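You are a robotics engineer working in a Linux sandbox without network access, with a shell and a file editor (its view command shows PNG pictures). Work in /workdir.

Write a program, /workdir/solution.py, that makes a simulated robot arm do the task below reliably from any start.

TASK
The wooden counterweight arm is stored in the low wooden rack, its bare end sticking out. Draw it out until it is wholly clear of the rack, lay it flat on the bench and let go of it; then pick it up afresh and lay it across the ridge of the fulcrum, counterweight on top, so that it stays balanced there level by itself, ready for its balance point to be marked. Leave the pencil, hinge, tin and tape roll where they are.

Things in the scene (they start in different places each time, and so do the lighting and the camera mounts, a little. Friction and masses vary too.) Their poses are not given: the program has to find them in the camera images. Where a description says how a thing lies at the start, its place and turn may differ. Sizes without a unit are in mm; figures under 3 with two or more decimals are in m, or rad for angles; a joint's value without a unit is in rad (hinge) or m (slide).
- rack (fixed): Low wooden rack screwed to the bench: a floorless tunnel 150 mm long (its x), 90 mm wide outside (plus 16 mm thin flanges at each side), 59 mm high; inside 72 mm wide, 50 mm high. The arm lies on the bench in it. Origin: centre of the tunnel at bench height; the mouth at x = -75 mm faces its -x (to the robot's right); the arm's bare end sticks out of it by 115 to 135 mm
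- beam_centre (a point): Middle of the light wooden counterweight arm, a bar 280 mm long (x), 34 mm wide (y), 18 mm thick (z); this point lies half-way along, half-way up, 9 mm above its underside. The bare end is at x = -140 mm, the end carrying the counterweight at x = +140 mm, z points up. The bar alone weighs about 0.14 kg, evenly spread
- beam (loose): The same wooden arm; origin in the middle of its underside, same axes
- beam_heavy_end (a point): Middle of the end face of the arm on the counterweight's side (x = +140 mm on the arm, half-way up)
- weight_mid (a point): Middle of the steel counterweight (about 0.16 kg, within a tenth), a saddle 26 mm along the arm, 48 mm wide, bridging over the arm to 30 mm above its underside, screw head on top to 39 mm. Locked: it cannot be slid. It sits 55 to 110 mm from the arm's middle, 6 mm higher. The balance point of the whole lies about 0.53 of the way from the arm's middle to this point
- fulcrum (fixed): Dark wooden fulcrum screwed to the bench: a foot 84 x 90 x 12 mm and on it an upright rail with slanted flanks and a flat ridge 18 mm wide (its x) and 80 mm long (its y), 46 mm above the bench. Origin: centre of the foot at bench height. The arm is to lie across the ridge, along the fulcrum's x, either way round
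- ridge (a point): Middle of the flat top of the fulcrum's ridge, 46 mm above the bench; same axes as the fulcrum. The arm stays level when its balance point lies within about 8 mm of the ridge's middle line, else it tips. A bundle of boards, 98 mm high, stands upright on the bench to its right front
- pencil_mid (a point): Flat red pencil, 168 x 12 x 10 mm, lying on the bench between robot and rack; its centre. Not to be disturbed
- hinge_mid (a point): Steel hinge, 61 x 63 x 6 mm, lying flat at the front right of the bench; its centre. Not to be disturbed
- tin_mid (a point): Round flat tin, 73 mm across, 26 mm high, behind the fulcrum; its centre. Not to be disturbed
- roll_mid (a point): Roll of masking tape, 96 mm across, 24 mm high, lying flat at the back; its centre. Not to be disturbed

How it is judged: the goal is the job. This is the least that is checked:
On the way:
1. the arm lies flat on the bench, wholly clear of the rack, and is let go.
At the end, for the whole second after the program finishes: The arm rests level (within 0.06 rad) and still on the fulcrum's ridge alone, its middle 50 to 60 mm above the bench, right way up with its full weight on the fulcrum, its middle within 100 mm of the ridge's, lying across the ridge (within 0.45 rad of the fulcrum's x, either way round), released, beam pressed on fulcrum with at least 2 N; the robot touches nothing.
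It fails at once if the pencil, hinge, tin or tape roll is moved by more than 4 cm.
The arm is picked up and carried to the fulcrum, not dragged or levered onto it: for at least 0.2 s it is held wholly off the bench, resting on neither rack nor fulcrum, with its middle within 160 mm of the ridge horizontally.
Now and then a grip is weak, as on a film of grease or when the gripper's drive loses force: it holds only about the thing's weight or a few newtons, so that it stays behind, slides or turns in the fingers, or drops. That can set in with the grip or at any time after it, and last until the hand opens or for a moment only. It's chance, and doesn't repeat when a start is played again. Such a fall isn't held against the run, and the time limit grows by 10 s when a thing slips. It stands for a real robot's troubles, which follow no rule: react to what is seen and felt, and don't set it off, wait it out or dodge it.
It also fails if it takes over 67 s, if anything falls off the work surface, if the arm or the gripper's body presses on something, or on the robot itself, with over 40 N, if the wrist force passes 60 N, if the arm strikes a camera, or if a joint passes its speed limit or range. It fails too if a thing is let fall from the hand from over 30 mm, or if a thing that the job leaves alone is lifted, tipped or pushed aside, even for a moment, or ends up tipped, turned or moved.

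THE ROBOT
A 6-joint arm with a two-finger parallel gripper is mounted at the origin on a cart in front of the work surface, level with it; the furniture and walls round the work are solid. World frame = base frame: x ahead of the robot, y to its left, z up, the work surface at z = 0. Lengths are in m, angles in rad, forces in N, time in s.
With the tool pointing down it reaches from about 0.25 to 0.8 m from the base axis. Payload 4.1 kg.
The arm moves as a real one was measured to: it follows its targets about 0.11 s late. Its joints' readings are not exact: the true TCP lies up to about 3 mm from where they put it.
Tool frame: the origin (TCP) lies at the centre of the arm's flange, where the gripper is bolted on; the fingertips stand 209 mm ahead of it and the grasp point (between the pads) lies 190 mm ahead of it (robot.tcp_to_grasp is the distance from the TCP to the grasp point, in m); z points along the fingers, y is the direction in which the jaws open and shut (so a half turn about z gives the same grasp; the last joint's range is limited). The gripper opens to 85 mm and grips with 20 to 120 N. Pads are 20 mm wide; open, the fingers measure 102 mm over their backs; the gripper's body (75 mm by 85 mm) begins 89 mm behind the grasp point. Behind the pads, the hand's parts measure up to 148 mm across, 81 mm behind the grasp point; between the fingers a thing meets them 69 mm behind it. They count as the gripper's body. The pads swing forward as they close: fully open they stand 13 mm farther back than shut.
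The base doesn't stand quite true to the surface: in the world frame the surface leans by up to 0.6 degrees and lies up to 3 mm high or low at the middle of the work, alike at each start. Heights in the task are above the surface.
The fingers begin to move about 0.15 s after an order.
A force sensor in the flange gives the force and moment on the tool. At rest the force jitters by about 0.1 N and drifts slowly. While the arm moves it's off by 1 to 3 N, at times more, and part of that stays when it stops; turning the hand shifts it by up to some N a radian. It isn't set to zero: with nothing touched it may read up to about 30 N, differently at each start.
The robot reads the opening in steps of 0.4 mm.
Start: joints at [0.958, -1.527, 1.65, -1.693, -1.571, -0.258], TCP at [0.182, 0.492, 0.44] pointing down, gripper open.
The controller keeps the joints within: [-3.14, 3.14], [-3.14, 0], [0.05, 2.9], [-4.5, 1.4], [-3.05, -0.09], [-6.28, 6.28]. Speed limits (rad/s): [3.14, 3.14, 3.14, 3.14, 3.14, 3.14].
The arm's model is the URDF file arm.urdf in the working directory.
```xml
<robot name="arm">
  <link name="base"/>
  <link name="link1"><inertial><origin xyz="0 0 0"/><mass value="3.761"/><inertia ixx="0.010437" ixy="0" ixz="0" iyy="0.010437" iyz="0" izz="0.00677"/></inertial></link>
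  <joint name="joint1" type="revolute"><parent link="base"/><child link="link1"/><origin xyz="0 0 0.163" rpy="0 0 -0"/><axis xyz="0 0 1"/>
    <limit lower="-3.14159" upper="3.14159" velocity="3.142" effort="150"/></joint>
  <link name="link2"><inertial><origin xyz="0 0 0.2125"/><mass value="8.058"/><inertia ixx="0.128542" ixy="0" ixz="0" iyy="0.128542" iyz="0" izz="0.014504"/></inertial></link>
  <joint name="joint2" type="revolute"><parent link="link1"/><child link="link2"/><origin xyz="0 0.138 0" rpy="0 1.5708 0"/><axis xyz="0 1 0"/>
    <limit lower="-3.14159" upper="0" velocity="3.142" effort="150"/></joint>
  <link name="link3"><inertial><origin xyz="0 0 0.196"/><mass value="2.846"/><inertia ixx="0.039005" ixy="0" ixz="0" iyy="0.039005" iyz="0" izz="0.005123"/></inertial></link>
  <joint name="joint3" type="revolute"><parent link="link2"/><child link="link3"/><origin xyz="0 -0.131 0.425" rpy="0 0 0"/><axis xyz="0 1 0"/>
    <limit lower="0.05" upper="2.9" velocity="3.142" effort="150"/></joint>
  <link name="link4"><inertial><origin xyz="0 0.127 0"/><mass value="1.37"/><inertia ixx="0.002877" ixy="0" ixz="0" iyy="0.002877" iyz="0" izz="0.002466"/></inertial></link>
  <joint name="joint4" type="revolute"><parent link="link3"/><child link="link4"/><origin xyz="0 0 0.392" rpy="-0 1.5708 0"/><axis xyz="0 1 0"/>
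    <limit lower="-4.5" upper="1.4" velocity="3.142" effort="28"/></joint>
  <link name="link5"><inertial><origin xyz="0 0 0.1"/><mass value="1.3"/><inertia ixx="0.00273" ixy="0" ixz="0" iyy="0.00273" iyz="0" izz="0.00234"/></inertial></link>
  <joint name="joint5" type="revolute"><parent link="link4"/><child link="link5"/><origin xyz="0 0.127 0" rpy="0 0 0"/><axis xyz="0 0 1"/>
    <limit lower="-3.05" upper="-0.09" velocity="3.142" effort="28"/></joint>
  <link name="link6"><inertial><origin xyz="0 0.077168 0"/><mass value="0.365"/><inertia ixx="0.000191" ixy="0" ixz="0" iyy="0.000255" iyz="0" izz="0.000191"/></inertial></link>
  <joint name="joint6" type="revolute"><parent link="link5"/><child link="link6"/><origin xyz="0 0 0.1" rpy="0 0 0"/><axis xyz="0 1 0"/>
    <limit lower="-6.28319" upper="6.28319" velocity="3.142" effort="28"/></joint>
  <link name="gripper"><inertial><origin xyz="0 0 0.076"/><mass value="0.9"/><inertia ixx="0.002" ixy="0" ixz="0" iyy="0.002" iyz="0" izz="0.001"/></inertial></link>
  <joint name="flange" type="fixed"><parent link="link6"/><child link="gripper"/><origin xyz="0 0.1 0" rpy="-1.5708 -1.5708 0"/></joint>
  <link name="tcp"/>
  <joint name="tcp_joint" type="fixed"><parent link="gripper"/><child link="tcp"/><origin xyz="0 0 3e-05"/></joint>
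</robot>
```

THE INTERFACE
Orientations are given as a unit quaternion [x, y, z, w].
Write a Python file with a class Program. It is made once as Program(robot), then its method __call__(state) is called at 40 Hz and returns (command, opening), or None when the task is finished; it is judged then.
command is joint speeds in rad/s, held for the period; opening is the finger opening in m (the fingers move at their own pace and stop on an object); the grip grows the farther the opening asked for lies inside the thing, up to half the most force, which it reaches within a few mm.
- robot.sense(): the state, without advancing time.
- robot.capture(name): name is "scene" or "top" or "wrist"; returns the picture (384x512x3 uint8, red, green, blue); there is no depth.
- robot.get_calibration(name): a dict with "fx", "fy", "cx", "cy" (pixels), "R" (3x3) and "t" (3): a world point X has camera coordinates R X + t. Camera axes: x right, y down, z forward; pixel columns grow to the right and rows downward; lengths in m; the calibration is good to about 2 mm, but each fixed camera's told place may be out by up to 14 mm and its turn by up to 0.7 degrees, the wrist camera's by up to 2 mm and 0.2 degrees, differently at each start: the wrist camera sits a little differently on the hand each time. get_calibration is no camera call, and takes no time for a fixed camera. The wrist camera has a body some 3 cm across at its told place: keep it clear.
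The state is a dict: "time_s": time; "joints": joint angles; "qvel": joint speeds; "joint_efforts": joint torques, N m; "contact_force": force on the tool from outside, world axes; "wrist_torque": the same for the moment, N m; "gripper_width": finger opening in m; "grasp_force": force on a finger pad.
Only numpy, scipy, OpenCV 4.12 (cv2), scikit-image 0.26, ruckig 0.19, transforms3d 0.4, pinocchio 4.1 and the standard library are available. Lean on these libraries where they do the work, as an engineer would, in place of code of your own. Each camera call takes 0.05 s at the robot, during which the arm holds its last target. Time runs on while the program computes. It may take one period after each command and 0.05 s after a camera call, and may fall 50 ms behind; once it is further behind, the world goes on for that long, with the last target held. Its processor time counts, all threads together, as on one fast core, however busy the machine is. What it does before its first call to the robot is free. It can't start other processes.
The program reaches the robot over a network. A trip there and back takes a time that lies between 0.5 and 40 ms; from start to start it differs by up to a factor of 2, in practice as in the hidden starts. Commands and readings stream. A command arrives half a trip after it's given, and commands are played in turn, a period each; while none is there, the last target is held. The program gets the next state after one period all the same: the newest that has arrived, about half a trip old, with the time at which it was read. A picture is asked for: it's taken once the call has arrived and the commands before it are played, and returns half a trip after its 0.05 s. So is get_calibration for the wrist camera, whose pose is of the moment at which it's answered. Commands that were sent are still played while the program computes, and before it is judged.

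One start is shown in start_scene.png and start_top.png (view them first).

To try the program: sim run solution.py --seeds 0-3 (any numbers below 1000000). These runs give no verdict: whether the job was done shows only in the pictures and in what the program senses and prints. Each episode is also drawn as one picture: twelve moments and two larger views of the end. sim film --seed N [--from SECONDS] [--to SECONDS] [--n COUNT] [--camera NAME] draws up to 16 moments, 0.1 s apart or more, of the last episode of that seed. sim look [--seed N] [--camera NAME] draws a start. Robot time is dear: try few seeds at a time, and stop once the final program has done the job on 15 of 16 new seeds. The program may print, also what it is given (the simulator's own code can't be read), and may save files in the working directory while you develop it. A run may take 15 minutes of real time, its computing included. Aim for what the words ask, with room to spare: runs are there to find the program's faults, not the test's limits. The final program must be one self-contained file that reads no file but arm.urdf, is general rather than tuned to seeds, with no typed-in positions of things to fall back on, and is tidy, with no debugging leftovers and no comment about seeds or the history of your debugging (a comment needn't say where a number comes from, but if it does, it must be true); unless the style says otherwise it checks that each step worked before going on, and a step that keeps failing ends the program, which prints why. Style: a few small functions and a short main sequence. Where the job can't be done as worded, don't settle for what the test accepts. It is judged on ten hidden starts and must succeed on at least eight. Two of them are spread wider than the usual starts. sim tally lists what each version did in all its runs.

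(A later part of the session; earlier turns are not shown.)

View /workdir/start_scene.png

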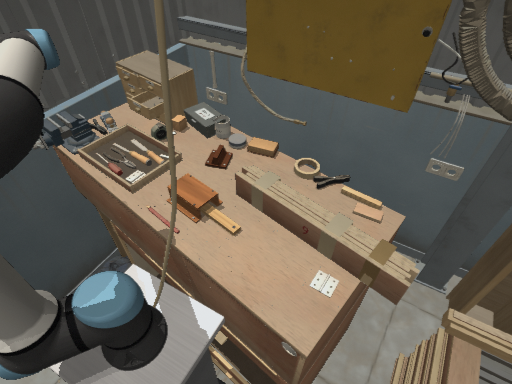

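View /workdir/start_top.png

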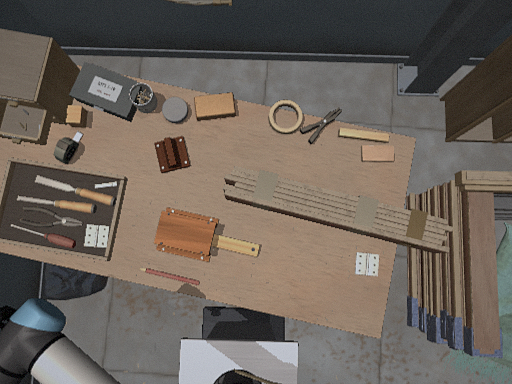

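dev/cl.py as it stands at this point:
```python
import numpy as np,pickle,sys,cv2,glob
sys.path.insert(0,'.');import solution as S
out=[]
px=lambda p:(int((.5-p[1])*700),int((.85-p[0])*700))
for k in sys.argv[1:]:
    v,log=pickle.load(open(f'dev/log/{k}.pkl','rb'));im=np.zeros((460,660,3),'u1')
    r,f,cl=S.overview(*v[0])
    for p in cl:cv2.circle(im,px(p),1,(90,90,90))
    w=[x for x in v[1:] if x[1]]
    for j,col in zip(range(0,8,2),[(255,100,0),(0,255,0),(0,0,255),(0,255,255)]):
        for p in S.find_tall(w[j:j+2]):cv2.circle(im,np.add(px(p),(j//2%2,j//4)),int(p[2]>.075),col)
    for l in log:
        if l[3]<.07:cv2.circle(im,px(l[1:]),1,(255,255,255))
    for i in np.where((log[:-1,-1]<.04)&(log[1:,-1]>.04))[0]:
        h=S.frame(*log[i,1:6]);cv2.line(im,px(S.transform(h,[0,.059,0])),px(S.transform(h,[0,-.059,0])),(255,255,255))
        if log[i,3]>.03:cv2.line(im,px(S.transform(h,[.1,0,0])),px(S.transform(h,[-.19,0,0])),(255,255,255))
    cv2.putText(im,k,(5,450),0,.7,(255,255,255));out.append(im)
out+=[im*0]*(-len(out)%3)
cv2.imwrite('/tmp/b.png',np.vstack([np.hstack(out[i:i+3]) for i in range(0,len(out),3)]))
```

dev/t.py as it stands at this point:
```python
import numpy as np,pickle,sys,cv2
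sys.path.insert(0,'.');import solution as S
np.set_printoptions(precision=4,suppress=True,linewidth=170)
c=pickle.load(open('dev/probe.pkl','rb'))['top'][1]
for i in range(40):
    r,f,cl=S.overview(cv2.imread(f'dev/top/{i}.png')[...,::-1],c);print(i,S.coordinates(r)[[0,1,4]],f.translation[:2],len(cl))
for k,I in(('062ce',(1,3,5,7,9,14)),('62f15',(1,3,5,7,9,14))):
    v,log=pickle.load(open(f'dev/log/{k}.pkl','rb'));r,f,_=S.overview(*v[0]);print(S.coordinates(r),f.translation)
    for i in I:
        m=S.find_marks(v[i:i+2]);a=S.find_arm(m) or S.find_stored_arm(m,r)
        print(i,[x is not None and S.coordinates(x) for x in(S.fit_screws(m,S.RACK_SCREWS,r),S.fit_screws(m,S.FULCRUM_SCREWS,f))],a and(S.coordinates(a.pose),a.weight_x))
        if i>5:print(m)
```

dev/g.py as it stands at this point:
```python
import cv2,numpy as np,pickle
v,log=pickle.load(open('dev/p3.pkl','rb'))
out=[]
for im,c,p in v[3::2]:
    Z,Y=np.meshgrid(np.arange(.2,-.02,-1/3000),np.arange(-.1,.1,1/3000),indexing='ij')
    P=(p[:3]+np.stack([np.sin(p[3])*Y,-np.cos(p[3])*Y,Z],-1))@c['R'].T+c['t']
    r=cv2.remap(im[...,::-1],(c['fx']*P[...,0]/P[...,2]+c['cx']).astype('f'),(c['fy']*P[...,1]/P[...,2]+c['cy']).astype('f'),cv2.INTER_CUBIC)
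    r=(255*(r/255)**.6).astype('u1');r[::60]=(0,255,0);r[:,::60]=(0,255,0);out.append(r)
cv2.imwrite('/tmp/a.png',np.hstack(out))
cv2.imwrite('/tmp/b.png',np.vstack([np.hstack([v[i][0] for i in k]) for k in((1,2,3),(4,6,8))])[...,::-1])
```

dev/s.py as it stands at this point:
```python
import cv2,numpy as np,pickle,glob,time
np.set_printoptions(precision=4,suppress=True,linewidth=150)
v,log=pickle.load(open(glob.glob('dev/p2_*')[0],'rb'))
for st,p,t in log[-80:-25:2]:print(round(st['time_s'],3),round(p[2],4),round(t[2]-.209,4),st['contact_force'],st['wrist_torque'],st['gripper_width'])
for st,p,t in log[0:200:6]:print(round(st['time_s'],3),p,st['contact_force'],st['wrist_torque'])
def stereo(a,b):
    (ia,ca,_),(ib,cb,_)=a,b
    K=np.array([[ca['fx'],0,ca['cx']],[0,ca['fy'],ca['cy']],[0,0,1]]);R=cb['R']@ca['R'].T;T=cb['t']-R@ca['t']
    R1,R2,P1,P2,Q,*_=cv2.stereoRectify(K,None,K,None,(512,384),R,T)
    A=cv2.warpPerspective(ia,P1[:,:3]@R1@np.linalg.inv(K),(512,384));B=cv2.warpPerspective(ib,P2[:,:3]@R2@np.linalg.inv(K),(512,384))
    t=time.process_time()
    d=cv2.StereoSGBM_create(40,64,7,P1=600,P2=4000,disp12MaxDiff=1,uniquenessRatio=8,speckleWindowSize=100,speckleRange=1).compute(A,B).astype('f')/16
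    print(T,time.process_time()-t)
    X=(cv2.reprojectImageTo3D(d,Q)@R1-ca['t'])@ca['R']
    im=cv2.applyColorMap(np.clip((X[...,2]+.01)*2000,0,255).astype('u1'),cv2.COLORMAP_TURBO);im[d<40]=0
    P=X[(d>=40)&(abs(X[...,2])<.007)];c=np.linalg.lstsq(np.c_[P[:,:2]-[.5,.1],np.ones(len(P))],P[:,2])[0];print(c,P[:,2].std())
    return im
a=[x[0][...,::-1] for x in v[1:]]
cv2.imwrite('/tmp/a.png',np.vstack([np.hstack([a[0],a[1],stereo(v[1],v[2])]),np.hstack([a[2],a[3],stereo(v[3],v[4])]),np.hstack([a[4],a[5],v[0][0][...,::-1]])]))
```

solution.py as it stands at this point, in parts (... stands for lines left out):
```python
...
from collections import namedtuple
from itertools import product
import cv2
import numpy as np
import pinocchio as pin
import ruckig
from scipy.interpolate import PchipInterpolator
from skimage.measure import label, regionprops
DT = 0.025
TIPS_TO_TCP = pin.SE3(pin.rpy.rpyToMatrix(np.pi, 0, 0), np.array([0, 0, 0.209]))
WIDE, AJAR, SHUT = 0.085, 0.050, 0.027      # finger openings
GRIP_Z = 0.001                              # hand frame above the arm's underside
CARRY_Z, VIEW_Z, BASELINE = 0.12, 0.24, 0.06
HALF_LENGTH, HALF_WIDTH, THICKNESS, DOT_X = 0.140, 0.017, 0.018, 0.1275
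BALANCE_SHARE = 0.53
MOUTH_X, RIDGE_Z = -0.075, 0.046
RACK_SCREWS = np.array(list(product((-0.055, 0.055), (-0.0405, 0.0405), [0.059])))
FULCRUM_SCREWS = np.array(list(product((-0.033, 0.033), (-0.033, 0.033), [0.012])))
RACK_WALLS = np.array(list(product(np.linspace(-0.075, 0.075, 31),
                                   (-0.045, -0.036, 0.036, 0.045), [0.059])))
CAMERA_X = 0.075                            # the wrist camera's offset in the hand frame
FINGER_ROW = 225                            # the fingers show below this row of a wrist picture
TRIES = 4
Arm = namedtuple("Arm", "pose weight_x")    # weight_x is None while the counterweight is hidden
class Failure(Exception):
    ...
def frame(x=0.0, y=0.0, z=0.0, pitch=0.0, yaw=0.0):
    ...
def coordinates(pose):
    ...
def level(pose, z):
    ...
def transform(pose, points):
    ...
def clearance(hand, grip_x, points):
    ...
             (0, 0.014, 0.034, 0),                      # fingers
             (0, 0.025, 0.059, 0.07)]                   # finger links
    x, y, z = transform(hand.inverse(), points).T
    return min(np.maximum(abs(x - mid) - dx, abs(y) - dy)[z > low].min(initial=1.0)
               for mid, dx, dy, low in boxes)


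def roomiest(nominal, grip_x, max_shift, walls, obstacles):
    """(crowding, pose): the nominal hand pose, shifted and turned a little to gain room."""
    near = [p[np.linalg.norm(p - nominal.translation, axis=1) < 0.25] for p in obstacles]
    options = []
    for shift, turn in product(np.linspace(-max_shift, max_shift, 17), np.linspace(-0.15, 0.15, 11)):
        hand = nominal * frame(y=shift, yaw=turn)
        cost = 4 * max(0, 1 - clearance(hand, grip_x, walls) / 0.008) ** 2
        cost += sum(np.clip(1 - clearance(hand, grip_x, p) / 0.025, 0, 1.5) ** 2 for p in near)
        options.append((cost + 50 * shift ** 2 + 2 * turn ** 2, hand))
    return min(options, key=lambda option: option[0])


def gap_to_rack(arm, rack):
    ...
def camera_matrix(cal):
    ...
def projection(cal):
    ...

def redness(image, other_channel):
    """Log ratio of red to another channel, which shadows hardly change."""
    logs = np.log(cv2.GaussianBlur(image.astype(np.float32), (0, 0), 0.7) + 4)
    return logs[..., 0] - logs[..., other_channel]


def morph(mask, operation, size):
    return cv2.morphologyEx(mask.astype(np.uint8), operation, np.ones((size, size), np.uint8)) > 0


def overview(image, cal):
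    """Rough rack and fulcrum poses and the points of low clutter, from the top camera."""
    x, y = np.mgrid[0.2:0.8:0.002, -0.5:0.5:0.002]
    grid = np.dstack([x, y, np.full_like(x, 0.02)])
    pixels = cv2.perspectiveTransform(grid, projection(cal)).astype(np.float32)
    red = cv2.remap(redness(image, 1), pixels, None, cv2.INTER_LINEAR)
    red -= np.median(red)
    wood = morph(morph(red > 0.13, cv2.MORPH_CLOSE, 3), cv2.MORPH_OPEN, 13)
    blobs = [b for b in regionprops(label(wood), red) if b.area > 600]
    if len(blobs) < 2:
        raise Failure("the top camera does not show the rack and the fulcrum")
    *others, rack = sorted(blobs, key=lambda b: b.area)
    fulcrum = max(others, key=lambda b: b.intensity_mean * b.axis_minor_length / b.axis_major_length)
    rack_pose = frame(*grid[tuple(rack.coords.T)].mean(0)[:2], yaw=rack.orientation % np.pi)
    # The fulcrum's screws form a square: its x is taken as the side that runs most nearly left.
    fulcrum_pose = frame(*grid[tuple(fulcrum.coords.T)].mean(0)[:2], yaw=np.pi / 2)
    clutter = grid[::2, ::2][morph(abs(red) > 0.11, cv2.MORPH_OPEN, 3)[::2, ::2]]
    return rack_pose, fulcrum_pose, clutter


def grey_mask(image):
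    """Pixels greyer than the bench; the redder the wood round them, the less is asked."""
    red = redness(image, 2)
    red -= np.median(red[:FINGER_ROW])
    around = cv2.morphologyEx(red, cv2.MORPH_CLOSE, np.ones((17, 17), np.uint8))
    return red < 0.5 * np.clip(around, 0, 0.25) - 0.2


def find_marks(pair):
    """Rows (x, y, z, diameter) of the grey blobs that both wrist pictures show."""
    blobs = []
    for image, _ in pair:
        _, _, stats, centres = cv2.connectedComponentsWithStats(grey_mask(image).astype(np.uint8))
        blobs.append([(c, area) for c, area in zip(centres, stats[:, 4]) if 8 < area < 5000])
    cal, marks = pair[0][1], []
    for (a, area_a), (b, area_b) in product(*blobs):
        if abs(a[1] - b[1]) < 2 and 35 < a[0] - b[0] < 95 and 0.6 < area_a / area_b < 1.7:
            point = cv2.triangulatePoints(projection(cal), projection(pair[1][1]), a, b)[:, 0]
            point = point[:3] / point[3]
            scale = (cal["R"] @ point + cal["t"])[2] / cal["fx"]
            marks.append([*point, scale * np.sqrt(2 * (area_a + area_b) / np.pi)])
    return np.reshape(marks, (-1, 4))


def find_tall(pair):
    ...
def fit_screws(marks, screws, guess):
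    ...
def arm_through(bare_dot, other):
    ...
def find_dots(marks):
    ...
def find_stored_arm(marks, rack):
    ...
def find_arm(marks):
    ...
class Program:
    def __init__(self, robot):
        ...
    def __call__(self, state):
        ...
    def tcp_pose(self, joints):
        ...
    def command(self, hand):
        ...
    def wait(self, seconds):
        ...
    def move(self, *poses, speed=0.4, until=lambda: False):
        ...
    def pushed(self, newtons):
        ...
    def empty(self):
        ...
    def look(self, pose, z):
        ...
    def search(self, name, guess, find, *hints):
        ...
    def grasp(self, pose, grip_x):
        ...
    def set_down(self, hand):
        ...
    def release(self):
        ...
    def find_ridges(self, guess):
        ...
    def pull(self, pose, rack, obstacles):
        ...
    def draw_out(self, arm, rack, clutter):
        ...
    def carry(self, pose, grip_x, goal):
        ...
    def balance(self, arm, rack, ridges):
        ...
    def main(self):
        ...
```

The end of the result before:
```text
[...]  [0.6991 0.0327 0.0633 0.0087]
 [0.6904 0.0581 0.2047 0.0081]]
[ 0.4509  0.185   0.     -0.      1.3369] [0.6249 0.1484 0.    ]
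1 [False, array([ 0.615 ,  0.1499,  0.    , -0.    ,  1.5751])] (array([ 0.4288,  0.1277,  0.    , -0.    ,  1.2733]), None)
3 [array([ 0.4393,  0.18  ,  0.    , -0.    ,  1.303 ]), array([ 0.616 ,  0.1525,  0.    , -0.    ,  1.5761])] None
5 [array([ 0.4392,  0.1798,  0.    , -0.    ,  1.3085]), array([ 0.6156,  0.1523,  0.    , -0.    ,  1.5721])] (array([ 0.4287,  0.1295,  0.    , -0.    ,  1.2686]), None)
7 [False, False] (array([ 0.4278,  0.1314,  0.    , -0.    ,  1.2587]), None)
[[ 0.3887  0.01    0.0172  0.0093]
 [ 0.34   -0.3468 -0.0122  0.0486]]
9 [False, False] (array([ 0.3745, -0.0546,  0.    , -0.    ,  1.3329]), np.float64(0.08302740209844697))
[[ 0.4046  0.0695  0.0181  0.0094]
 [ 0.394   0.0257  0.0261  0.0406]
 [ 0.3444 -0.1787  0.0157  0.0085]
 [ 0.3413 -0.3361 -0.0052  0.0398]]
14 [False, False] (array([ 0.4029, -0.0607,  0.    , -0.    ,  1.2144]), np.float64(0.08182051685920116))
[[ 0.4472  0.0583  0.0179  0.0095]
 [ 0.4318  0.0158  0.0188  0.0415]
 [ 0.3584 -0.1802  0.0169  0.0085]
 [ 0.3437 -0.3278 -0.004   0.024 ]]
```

```bash
cd /workdir; python3 - <<'E'
s=open('solution.py').read()
def rep(a,b):
    global s
    assert s.count(a)==1,a
    s=s.replace(a,b)
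rep("max_shift, walls, obstacles","max_shift, rack, obstacles")
rep("    options = []\n","    walls, options = transform(rack, RACK_WALLS), []\n")
rep("            marks.append([*point, scale * np.sqrt(2 * (area_a + area_b) / np.pi)])","            if 0 < point[2] < 0.16:\n                marks.append([*point, scale * np.sqrt(2 * (area_a + area_b) / np.pi)])")
open('solution.py','w').write(s)
E
cat > dev/t.py <<'E'
import numpy as np,pickle,sys,cv2
sys.path.insert(0,'.');import solution as S
c=pickle.load(open('dev/probe.pkl','rb'))['top'][1];out=[]
for i in (5,8,17,36,22,39,6,21):
    im=cv2.imread(f'dev/top/{i}.png');r,f,cl=S.overview(im[...,::-1],c)
    for p in cv2.perspectiveTransform(cl[None],S.projection(c))[0]:im[int(p[1]),int(p[0])]=(0,255,0)
    out.append(im)
cv2.imwrite('/tmp/b.png',np.vstack([np.hstack(out[:4]),np.hstack(out[4:])]))
E
python3 dev/t.py
```

View /tmp/b.png

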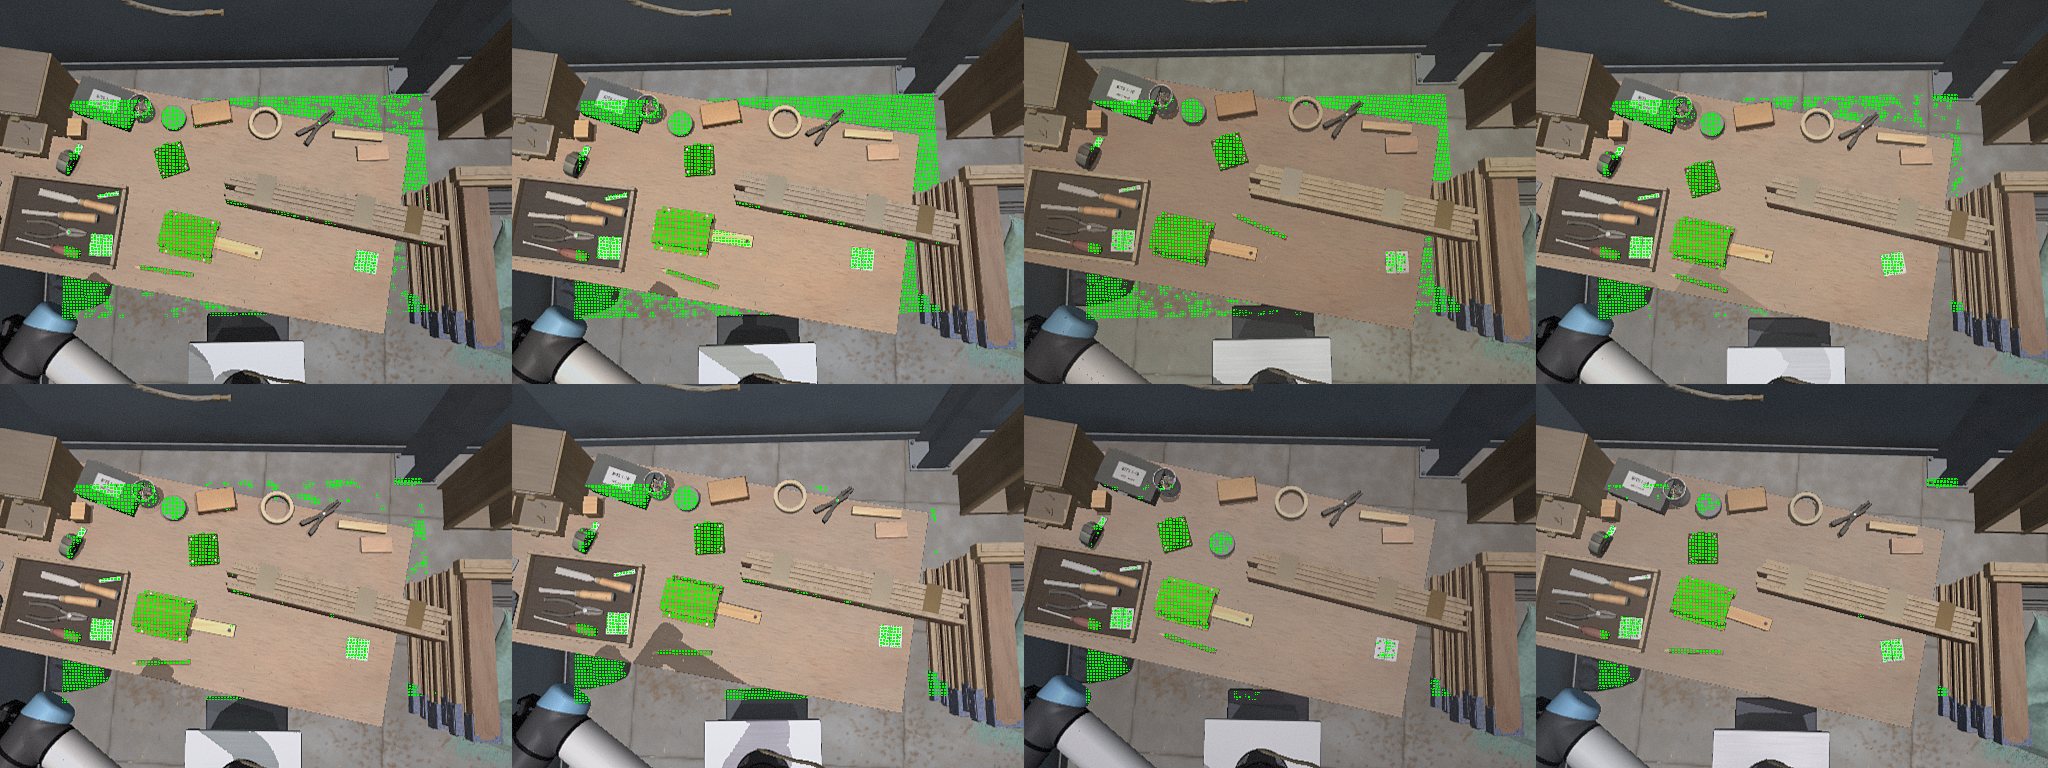

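```bash
cd /workdir; sed -i 's/abs(red) > 0.11/abs(red) > 0.095/' solution.py; dev/go 10,11,20,35 | tee /tmp/o | cut -c1-170; python3 dev/cl.py $(grep ' log ' /tmp/o | awk '{print $2}')
cat > dev/ends.py <<'E'
import re,cv2,numpy as np
a=[]
for s,f in re.findall(r'seed (\d+) drawn, picture: (\S+)',open('/tmp/o').read()):
    im=cv2.resize(cv2.imread(f)[675:],(960,360));cv2.putText(im,s,(10,50),0,1,(0,255,0),2);a.append(im)
a+=[im*0]*(len(a)%2)
cv2.imwrite('/tmp/a.png',np.vstack([np.hstack(a[i:i+2]) for i in range(0,len(a),2)]))
E
python3 dev/ends.py
```

View /tmp/a.png

View /tmp/b.png

```text
seed 10: ran (32.75 s, 0.63 s of it while the program computed)
  peaks (forces smoothed over 0.04 s; joint_speed as a share of its limit): {'wrist_N': 18.36, 'joint_speed': 0.66}
  printed:
    2.9 search fulcrum [ 0.5952  0.1339  0.     -0.      1.8139] z 0.24 w 0.0849 0
    6.0 search fulcrum [ 0.5986  0.1366  0.      0.     -1.3269] z 0.24 w 0.0849 0
    8.9 search rack [ 0.4274  0.1189  0.     -0.      1.3252] z 0.24 w 0.0849 0
    11.0 search arm [array([ 0.4153,  0.0644,  0.    , -0.    ,  1.3372]), None] z 0.24 w 0.0849 0
    14.3 grasp  True z 0.001 w 0.0301 59
    17.7 set_down  None z 0.0011 w 0.0297 60
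    20.7 search arm [array([ 0.3669, -0.1189,  0.    , -0.    ,  1.3201]), 0.0763] z 0.24 w 0.0849 0
    23.6 grasp  True z 0.001 w 0.0301 59
    28.5 set_down  None z 0.049 w 0.0297 60
    29.7 carry  [ 0.6251  0.0999  0.049  -0.      1.9339] z 0.169 w 0.0502 0
    31.3 search arm lying right way up [array([ 0.6233,  0.099 ,  0.0442, -0.0053,  1.9392]), 0.076] z 0.24 w 0.0849 0
    The arm is balanced on the ridge.
    log 767b3
seed 11: ran (28.97 s, 0.53 s of it while the program computed)
  peaks (forces smoothed over 0.04 s; joint_speed as a share of its limit): {'wrist_N': 16.56, 'joint_speed': 0.39}
  printed:
    2.8 search fulcrum [ 0.6589  0.2529  0.     -0.      1.6552] z 0.24 w 0.0849 0
    5.2 search rack [ 0.4496  0.1349  0.     -0.      1.3079] z 0.24 w 0.0849 0
    7.2 search arm [array([ 0.4292,  0.0747,  0.    , -0.    ,  1.276 ]), None] z 0.24 w 0.0849 0
    10.5 grasp  True z 0.001 w 0.0301 59
    13.8 set_down  None z 0.001 w 0.0297 60
    16.8 search arm [array([ 0.387 , -0.1028,  0.    , -0.    ,  1.3172]), 0.1054] z 0.24 w 0.0849 0
    19.7 grasp  True z 0.001 w 0.0301 59
    24.7 set_down  None z 0.0493 w 0.0297 60
    25.9 carry  [ 0.6636  0.1972  0.0493 -0.      1.6552] z 0.1693 w 0.0502 0
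    27.6 search arm lying right way up [array([ 0.6638,  0.1972,  0.0451, -0.004 ,  1.6532]), 0.1048] z 0.24 w 0.0849 0
    The arm is balanced on the ridge.
    log c7fdb
seed 20: ran (33.79 s, 0.53 s of it while the program computed)
  peaks (forces smoothed over 0.04 s; joint_speed as a share of its limit): {'wrist_N': 17.97, 'joint_speed': 0.66}
  printed:
    3.0 search fulcrum [ 0.6328  0.1582  0.     -0.      1.5892] z 0.24 w 0.0849 0
    6.1 search fulcrum [ 0.6338  0.159   0.      0.     -1.5522] z 0.24 w 0.0849 0
    9.3 search rack [ 0.408   0.2267  0.     -0.      1.3731] z 0.24 w 0.0849 0
    11.3 search arm [array([ 0.3988,  0.1693,  0.    , -0.    ,  1.3913]), None] z 0.24 w 0.0849 0
    14.5 grasp  True z 0.001 w 0.0301 59
    17.9 set_down  None z 0.0011 w 0.0297 60
    20.9 search arm [array([ 0.3598, -0.0139,  0.    , -0.    ,  1.377 ]), 0.0906] z 0.24 w 0.0849 0
    23.8 grasp  True z 0.001 w 0.0301 59
    29.5 set_down  None z 0.0488 w 0.0297 60
    30.7 carry  [ 0.6329  0.2071  0.0488  0.     -1.5522] z 0.1688 w 0.0502 0
    32.4 search arm lying right way up [array([ 0.6319,  0.2087,  0.0458,  0.0054, -1.5507]), 0.0916] z 0.24 w 0.0849 0
    The arm is balanced on the ridge.
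    log 9eec2
seed 35: ran (1.35 s)
  peaks (forces smoothed over 0.04 s; joint_speed as a share of its limit): {'wrist_N': 0.03, 'joint_speed': 0.0}
  printed:
    Stopped: the top camera does not show the rack and the fulcrum
    log 8104e
seed 10 drawn, picture: /workdir/pics/film_10_10.png
seed 11 drawn, picture: /workdir/pics/film_10_11.png
seed 20 drawn, picture: /workdir/pics/film_10_20.png
4 run
Traceback (most recent call last):
  File "/workdir/dev/cl.py", line 7, in <module>
    r,f,cl=S.overview(*v[0])
           ~~~~~~~~~~^^^^^^^
  File "/workdir/solution.py", line 118, in overview
    raise Failure("the top camera does not show the rack and the fulcrum")
solution.Failure: the top camera does not show the rack and the fulcrum
```

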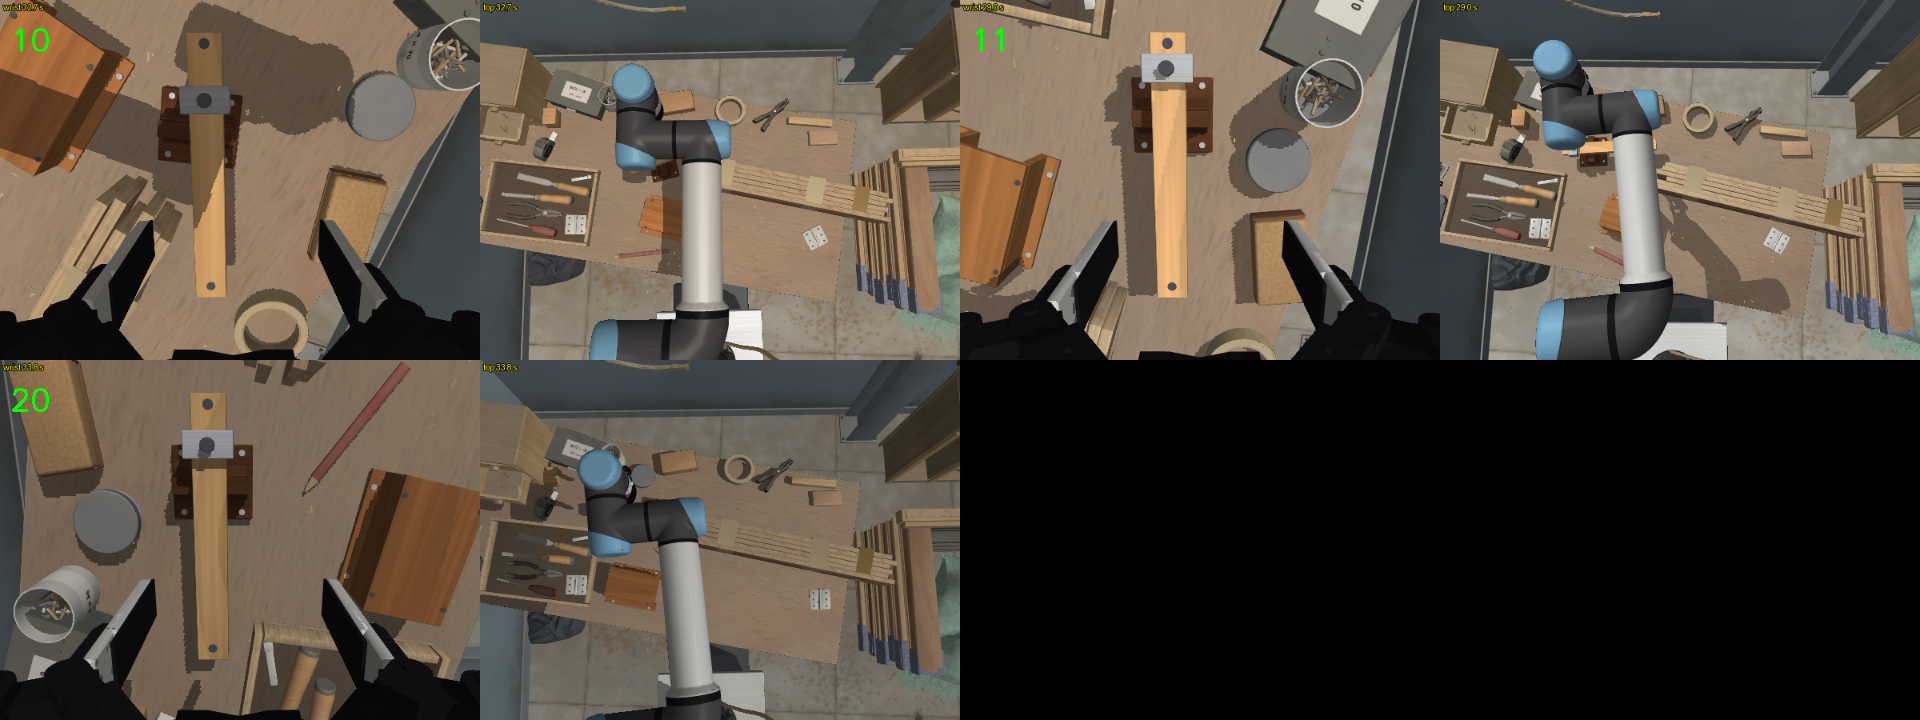

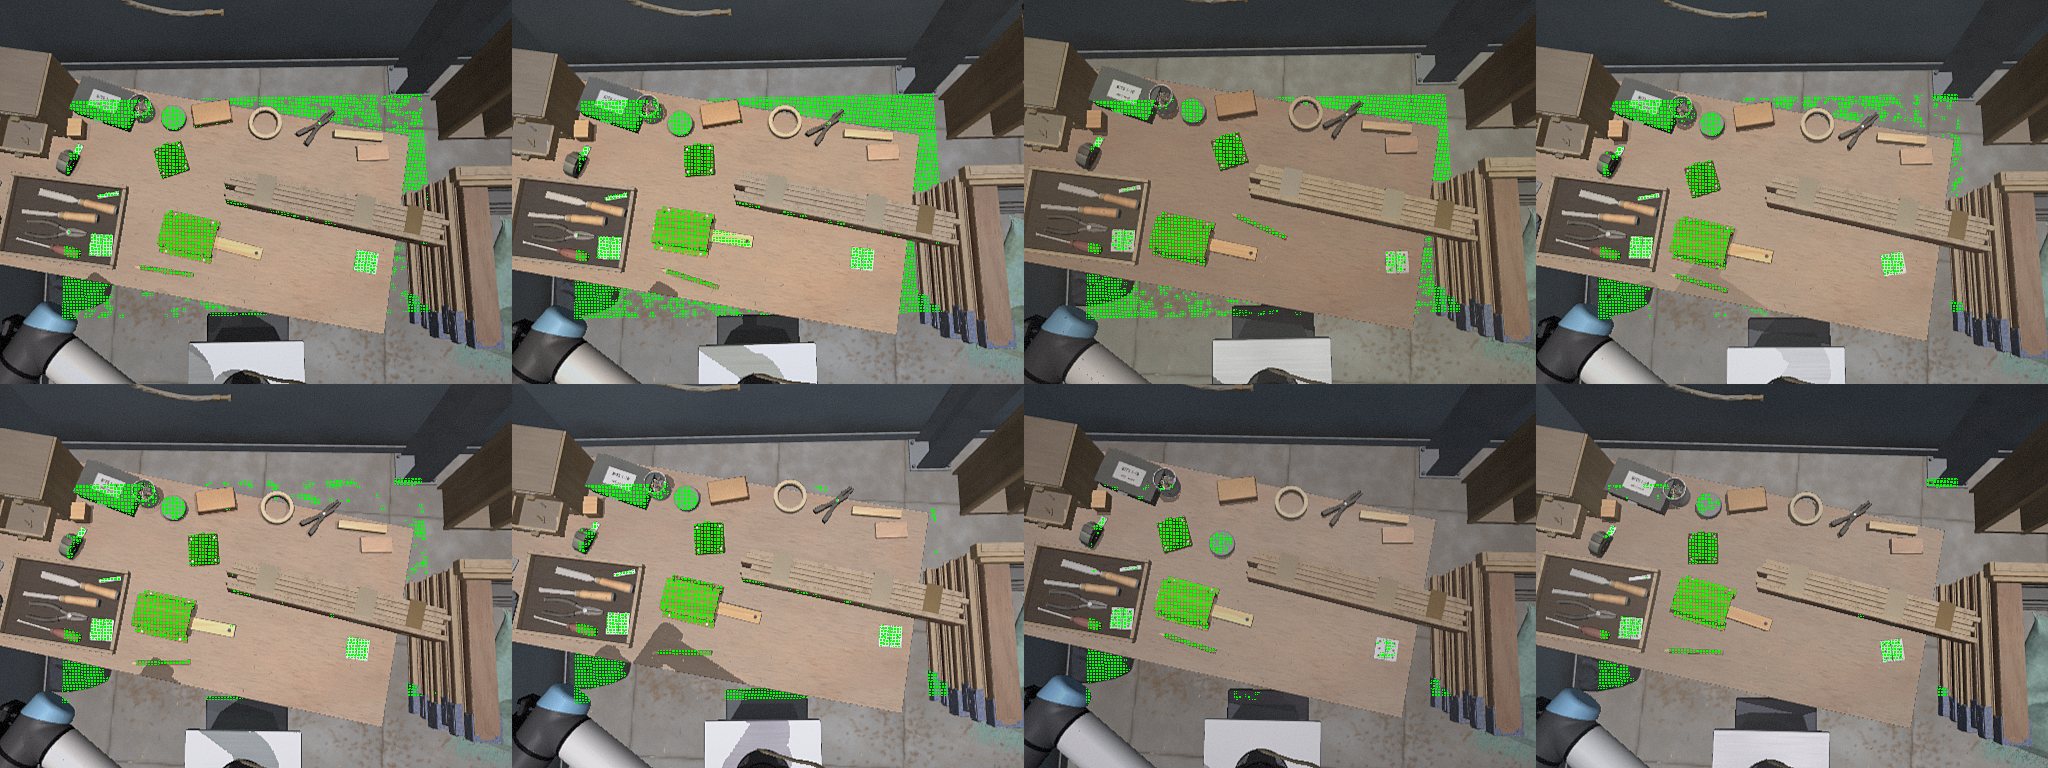

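```bash
cd /workdir; for s in $(seq 40 119); do f=$(sim look --seed $s --camera top | awk '{print $2}'); mv $f dev/top/$s.png; done
python3 - <<'E'
s=open('solution.py').read()
i=s.index("def overview");j=s.index("def grey_mask")
s=s[:i]+'''def best_patch(score, size):
    """Index of the middle of the square patch with the highest mean score."""
    return np.unravel_index(cv2.blur(score, (size, size), borderType=cv2.BORDER_CONSTANT).argmax(), score.shape)


def overview(image, cal):
    """Rough rack and fulcrum poses and the points of low clutter, from the top camera."""
    x, y = np.mgrid[0.2:0.8:0.002, -0.5:0.5:0.002]
    grid = np.dstack([x, y, np.full_like(x, 0.02)])
    pixels = cv2.perspectiveTransform(grid, projection(cal)).astype(np.float32)
    plan = cv2.remap(image, pixels, None, cv2.INTER_LINEAR)
    red = redness(plan, 1)
    red -= np.median(red)
    middle = best_patch(np.clip(red, 0, 0.2), 60)
    blobs = label(morph(red > cv2.blur(red, (20, 20))[middle] / 2, cv2.MORPH_OPEN, 9))
    rack = max(regionprops(blobs), key=lambda blob: (blob.label == blobs[middle], blob.area))
    dark = (plan[..., 1] < 0.65 * np.median(plan[..., 1])) & (blobs != rack.label)
    fulcrum = best_patch(np.clip(red, -0.15, 0.15) * dark, 44)
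    clutter = grid[::2, ::2][morph(abs(red) > 0.095, cv2.MORPH_OPEN, 3)[::2, ::2]]
    # The fulcrum's screws form a square: its x is taken as the side that runs most nearly left.
    return (frame(*grid[blobs == rack.label].mean(0)[:2], yaw=rack.orientation % np.pi),
            frame(*grid[fulcrum][:2], yaw=np.pi / 2), clutter)


'''+s[j:]
s=s.replace("def morph(mask, operation, size):\n    return cv2.morphologyEx(mask.astype(np.uint8), operation,",'def opened(mask, size):\n    """The mask without its parts narrower than size."""\n    return cv2.morphologyEx(mask.astype(np.uint8), cv2.MORPH_OPEN,')
import re
s=re.sub(r"morph\((.*), cv2.MORPH_OPEN, (\d+)\)",r"opened(\1, \2)",s)
open('solution.py','w').write(s)
E
cat > dev/t.py <<'E'
import numpy as np,pickle,sys,cv2
sys.path.insert(0,'.');import solution as S
c=pickle.load(open('dev/probe.pkl','rb'))['top'][1];out=[]
P=lambda x:cv2.perspectiveTransform(np.array([x],float),S.projection(c))[0].astype(int)
for i in range(120):
    im=cv2.imread(f'dev/top/{i}.png');r,f,cl=S.overview(im[...,::-1].copy(),c)
    for p in P(cl)[::3]:im[p[1],p[0]]=(255,0,0)
    cv2.line(im,*P(S.transform(r,[[0,0,.02],[-.38,0,.02]])),(0,255,0));cv2.circle(im,P([f.translation+[0,0,.02]])[0],7,(0,255,255),-1)
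    im=cv2.resize(im[110:310,110:400],(196,135),interpolation=cv2.INTER_AREA);cv2.putText(im,str(i),(150,20),0,.5,(255,255,255));out.append(im)
cv2.imwrite('/tmp/a.png',np.vstack([np.hstack(out[i:i+10]) for i in range(0,120,10)]))
E
python3 dev/t.py; python3 dev/cl.py 767b3 c7fdb 9eec2
```

View /tmp/a.png

View /tmp/b.png

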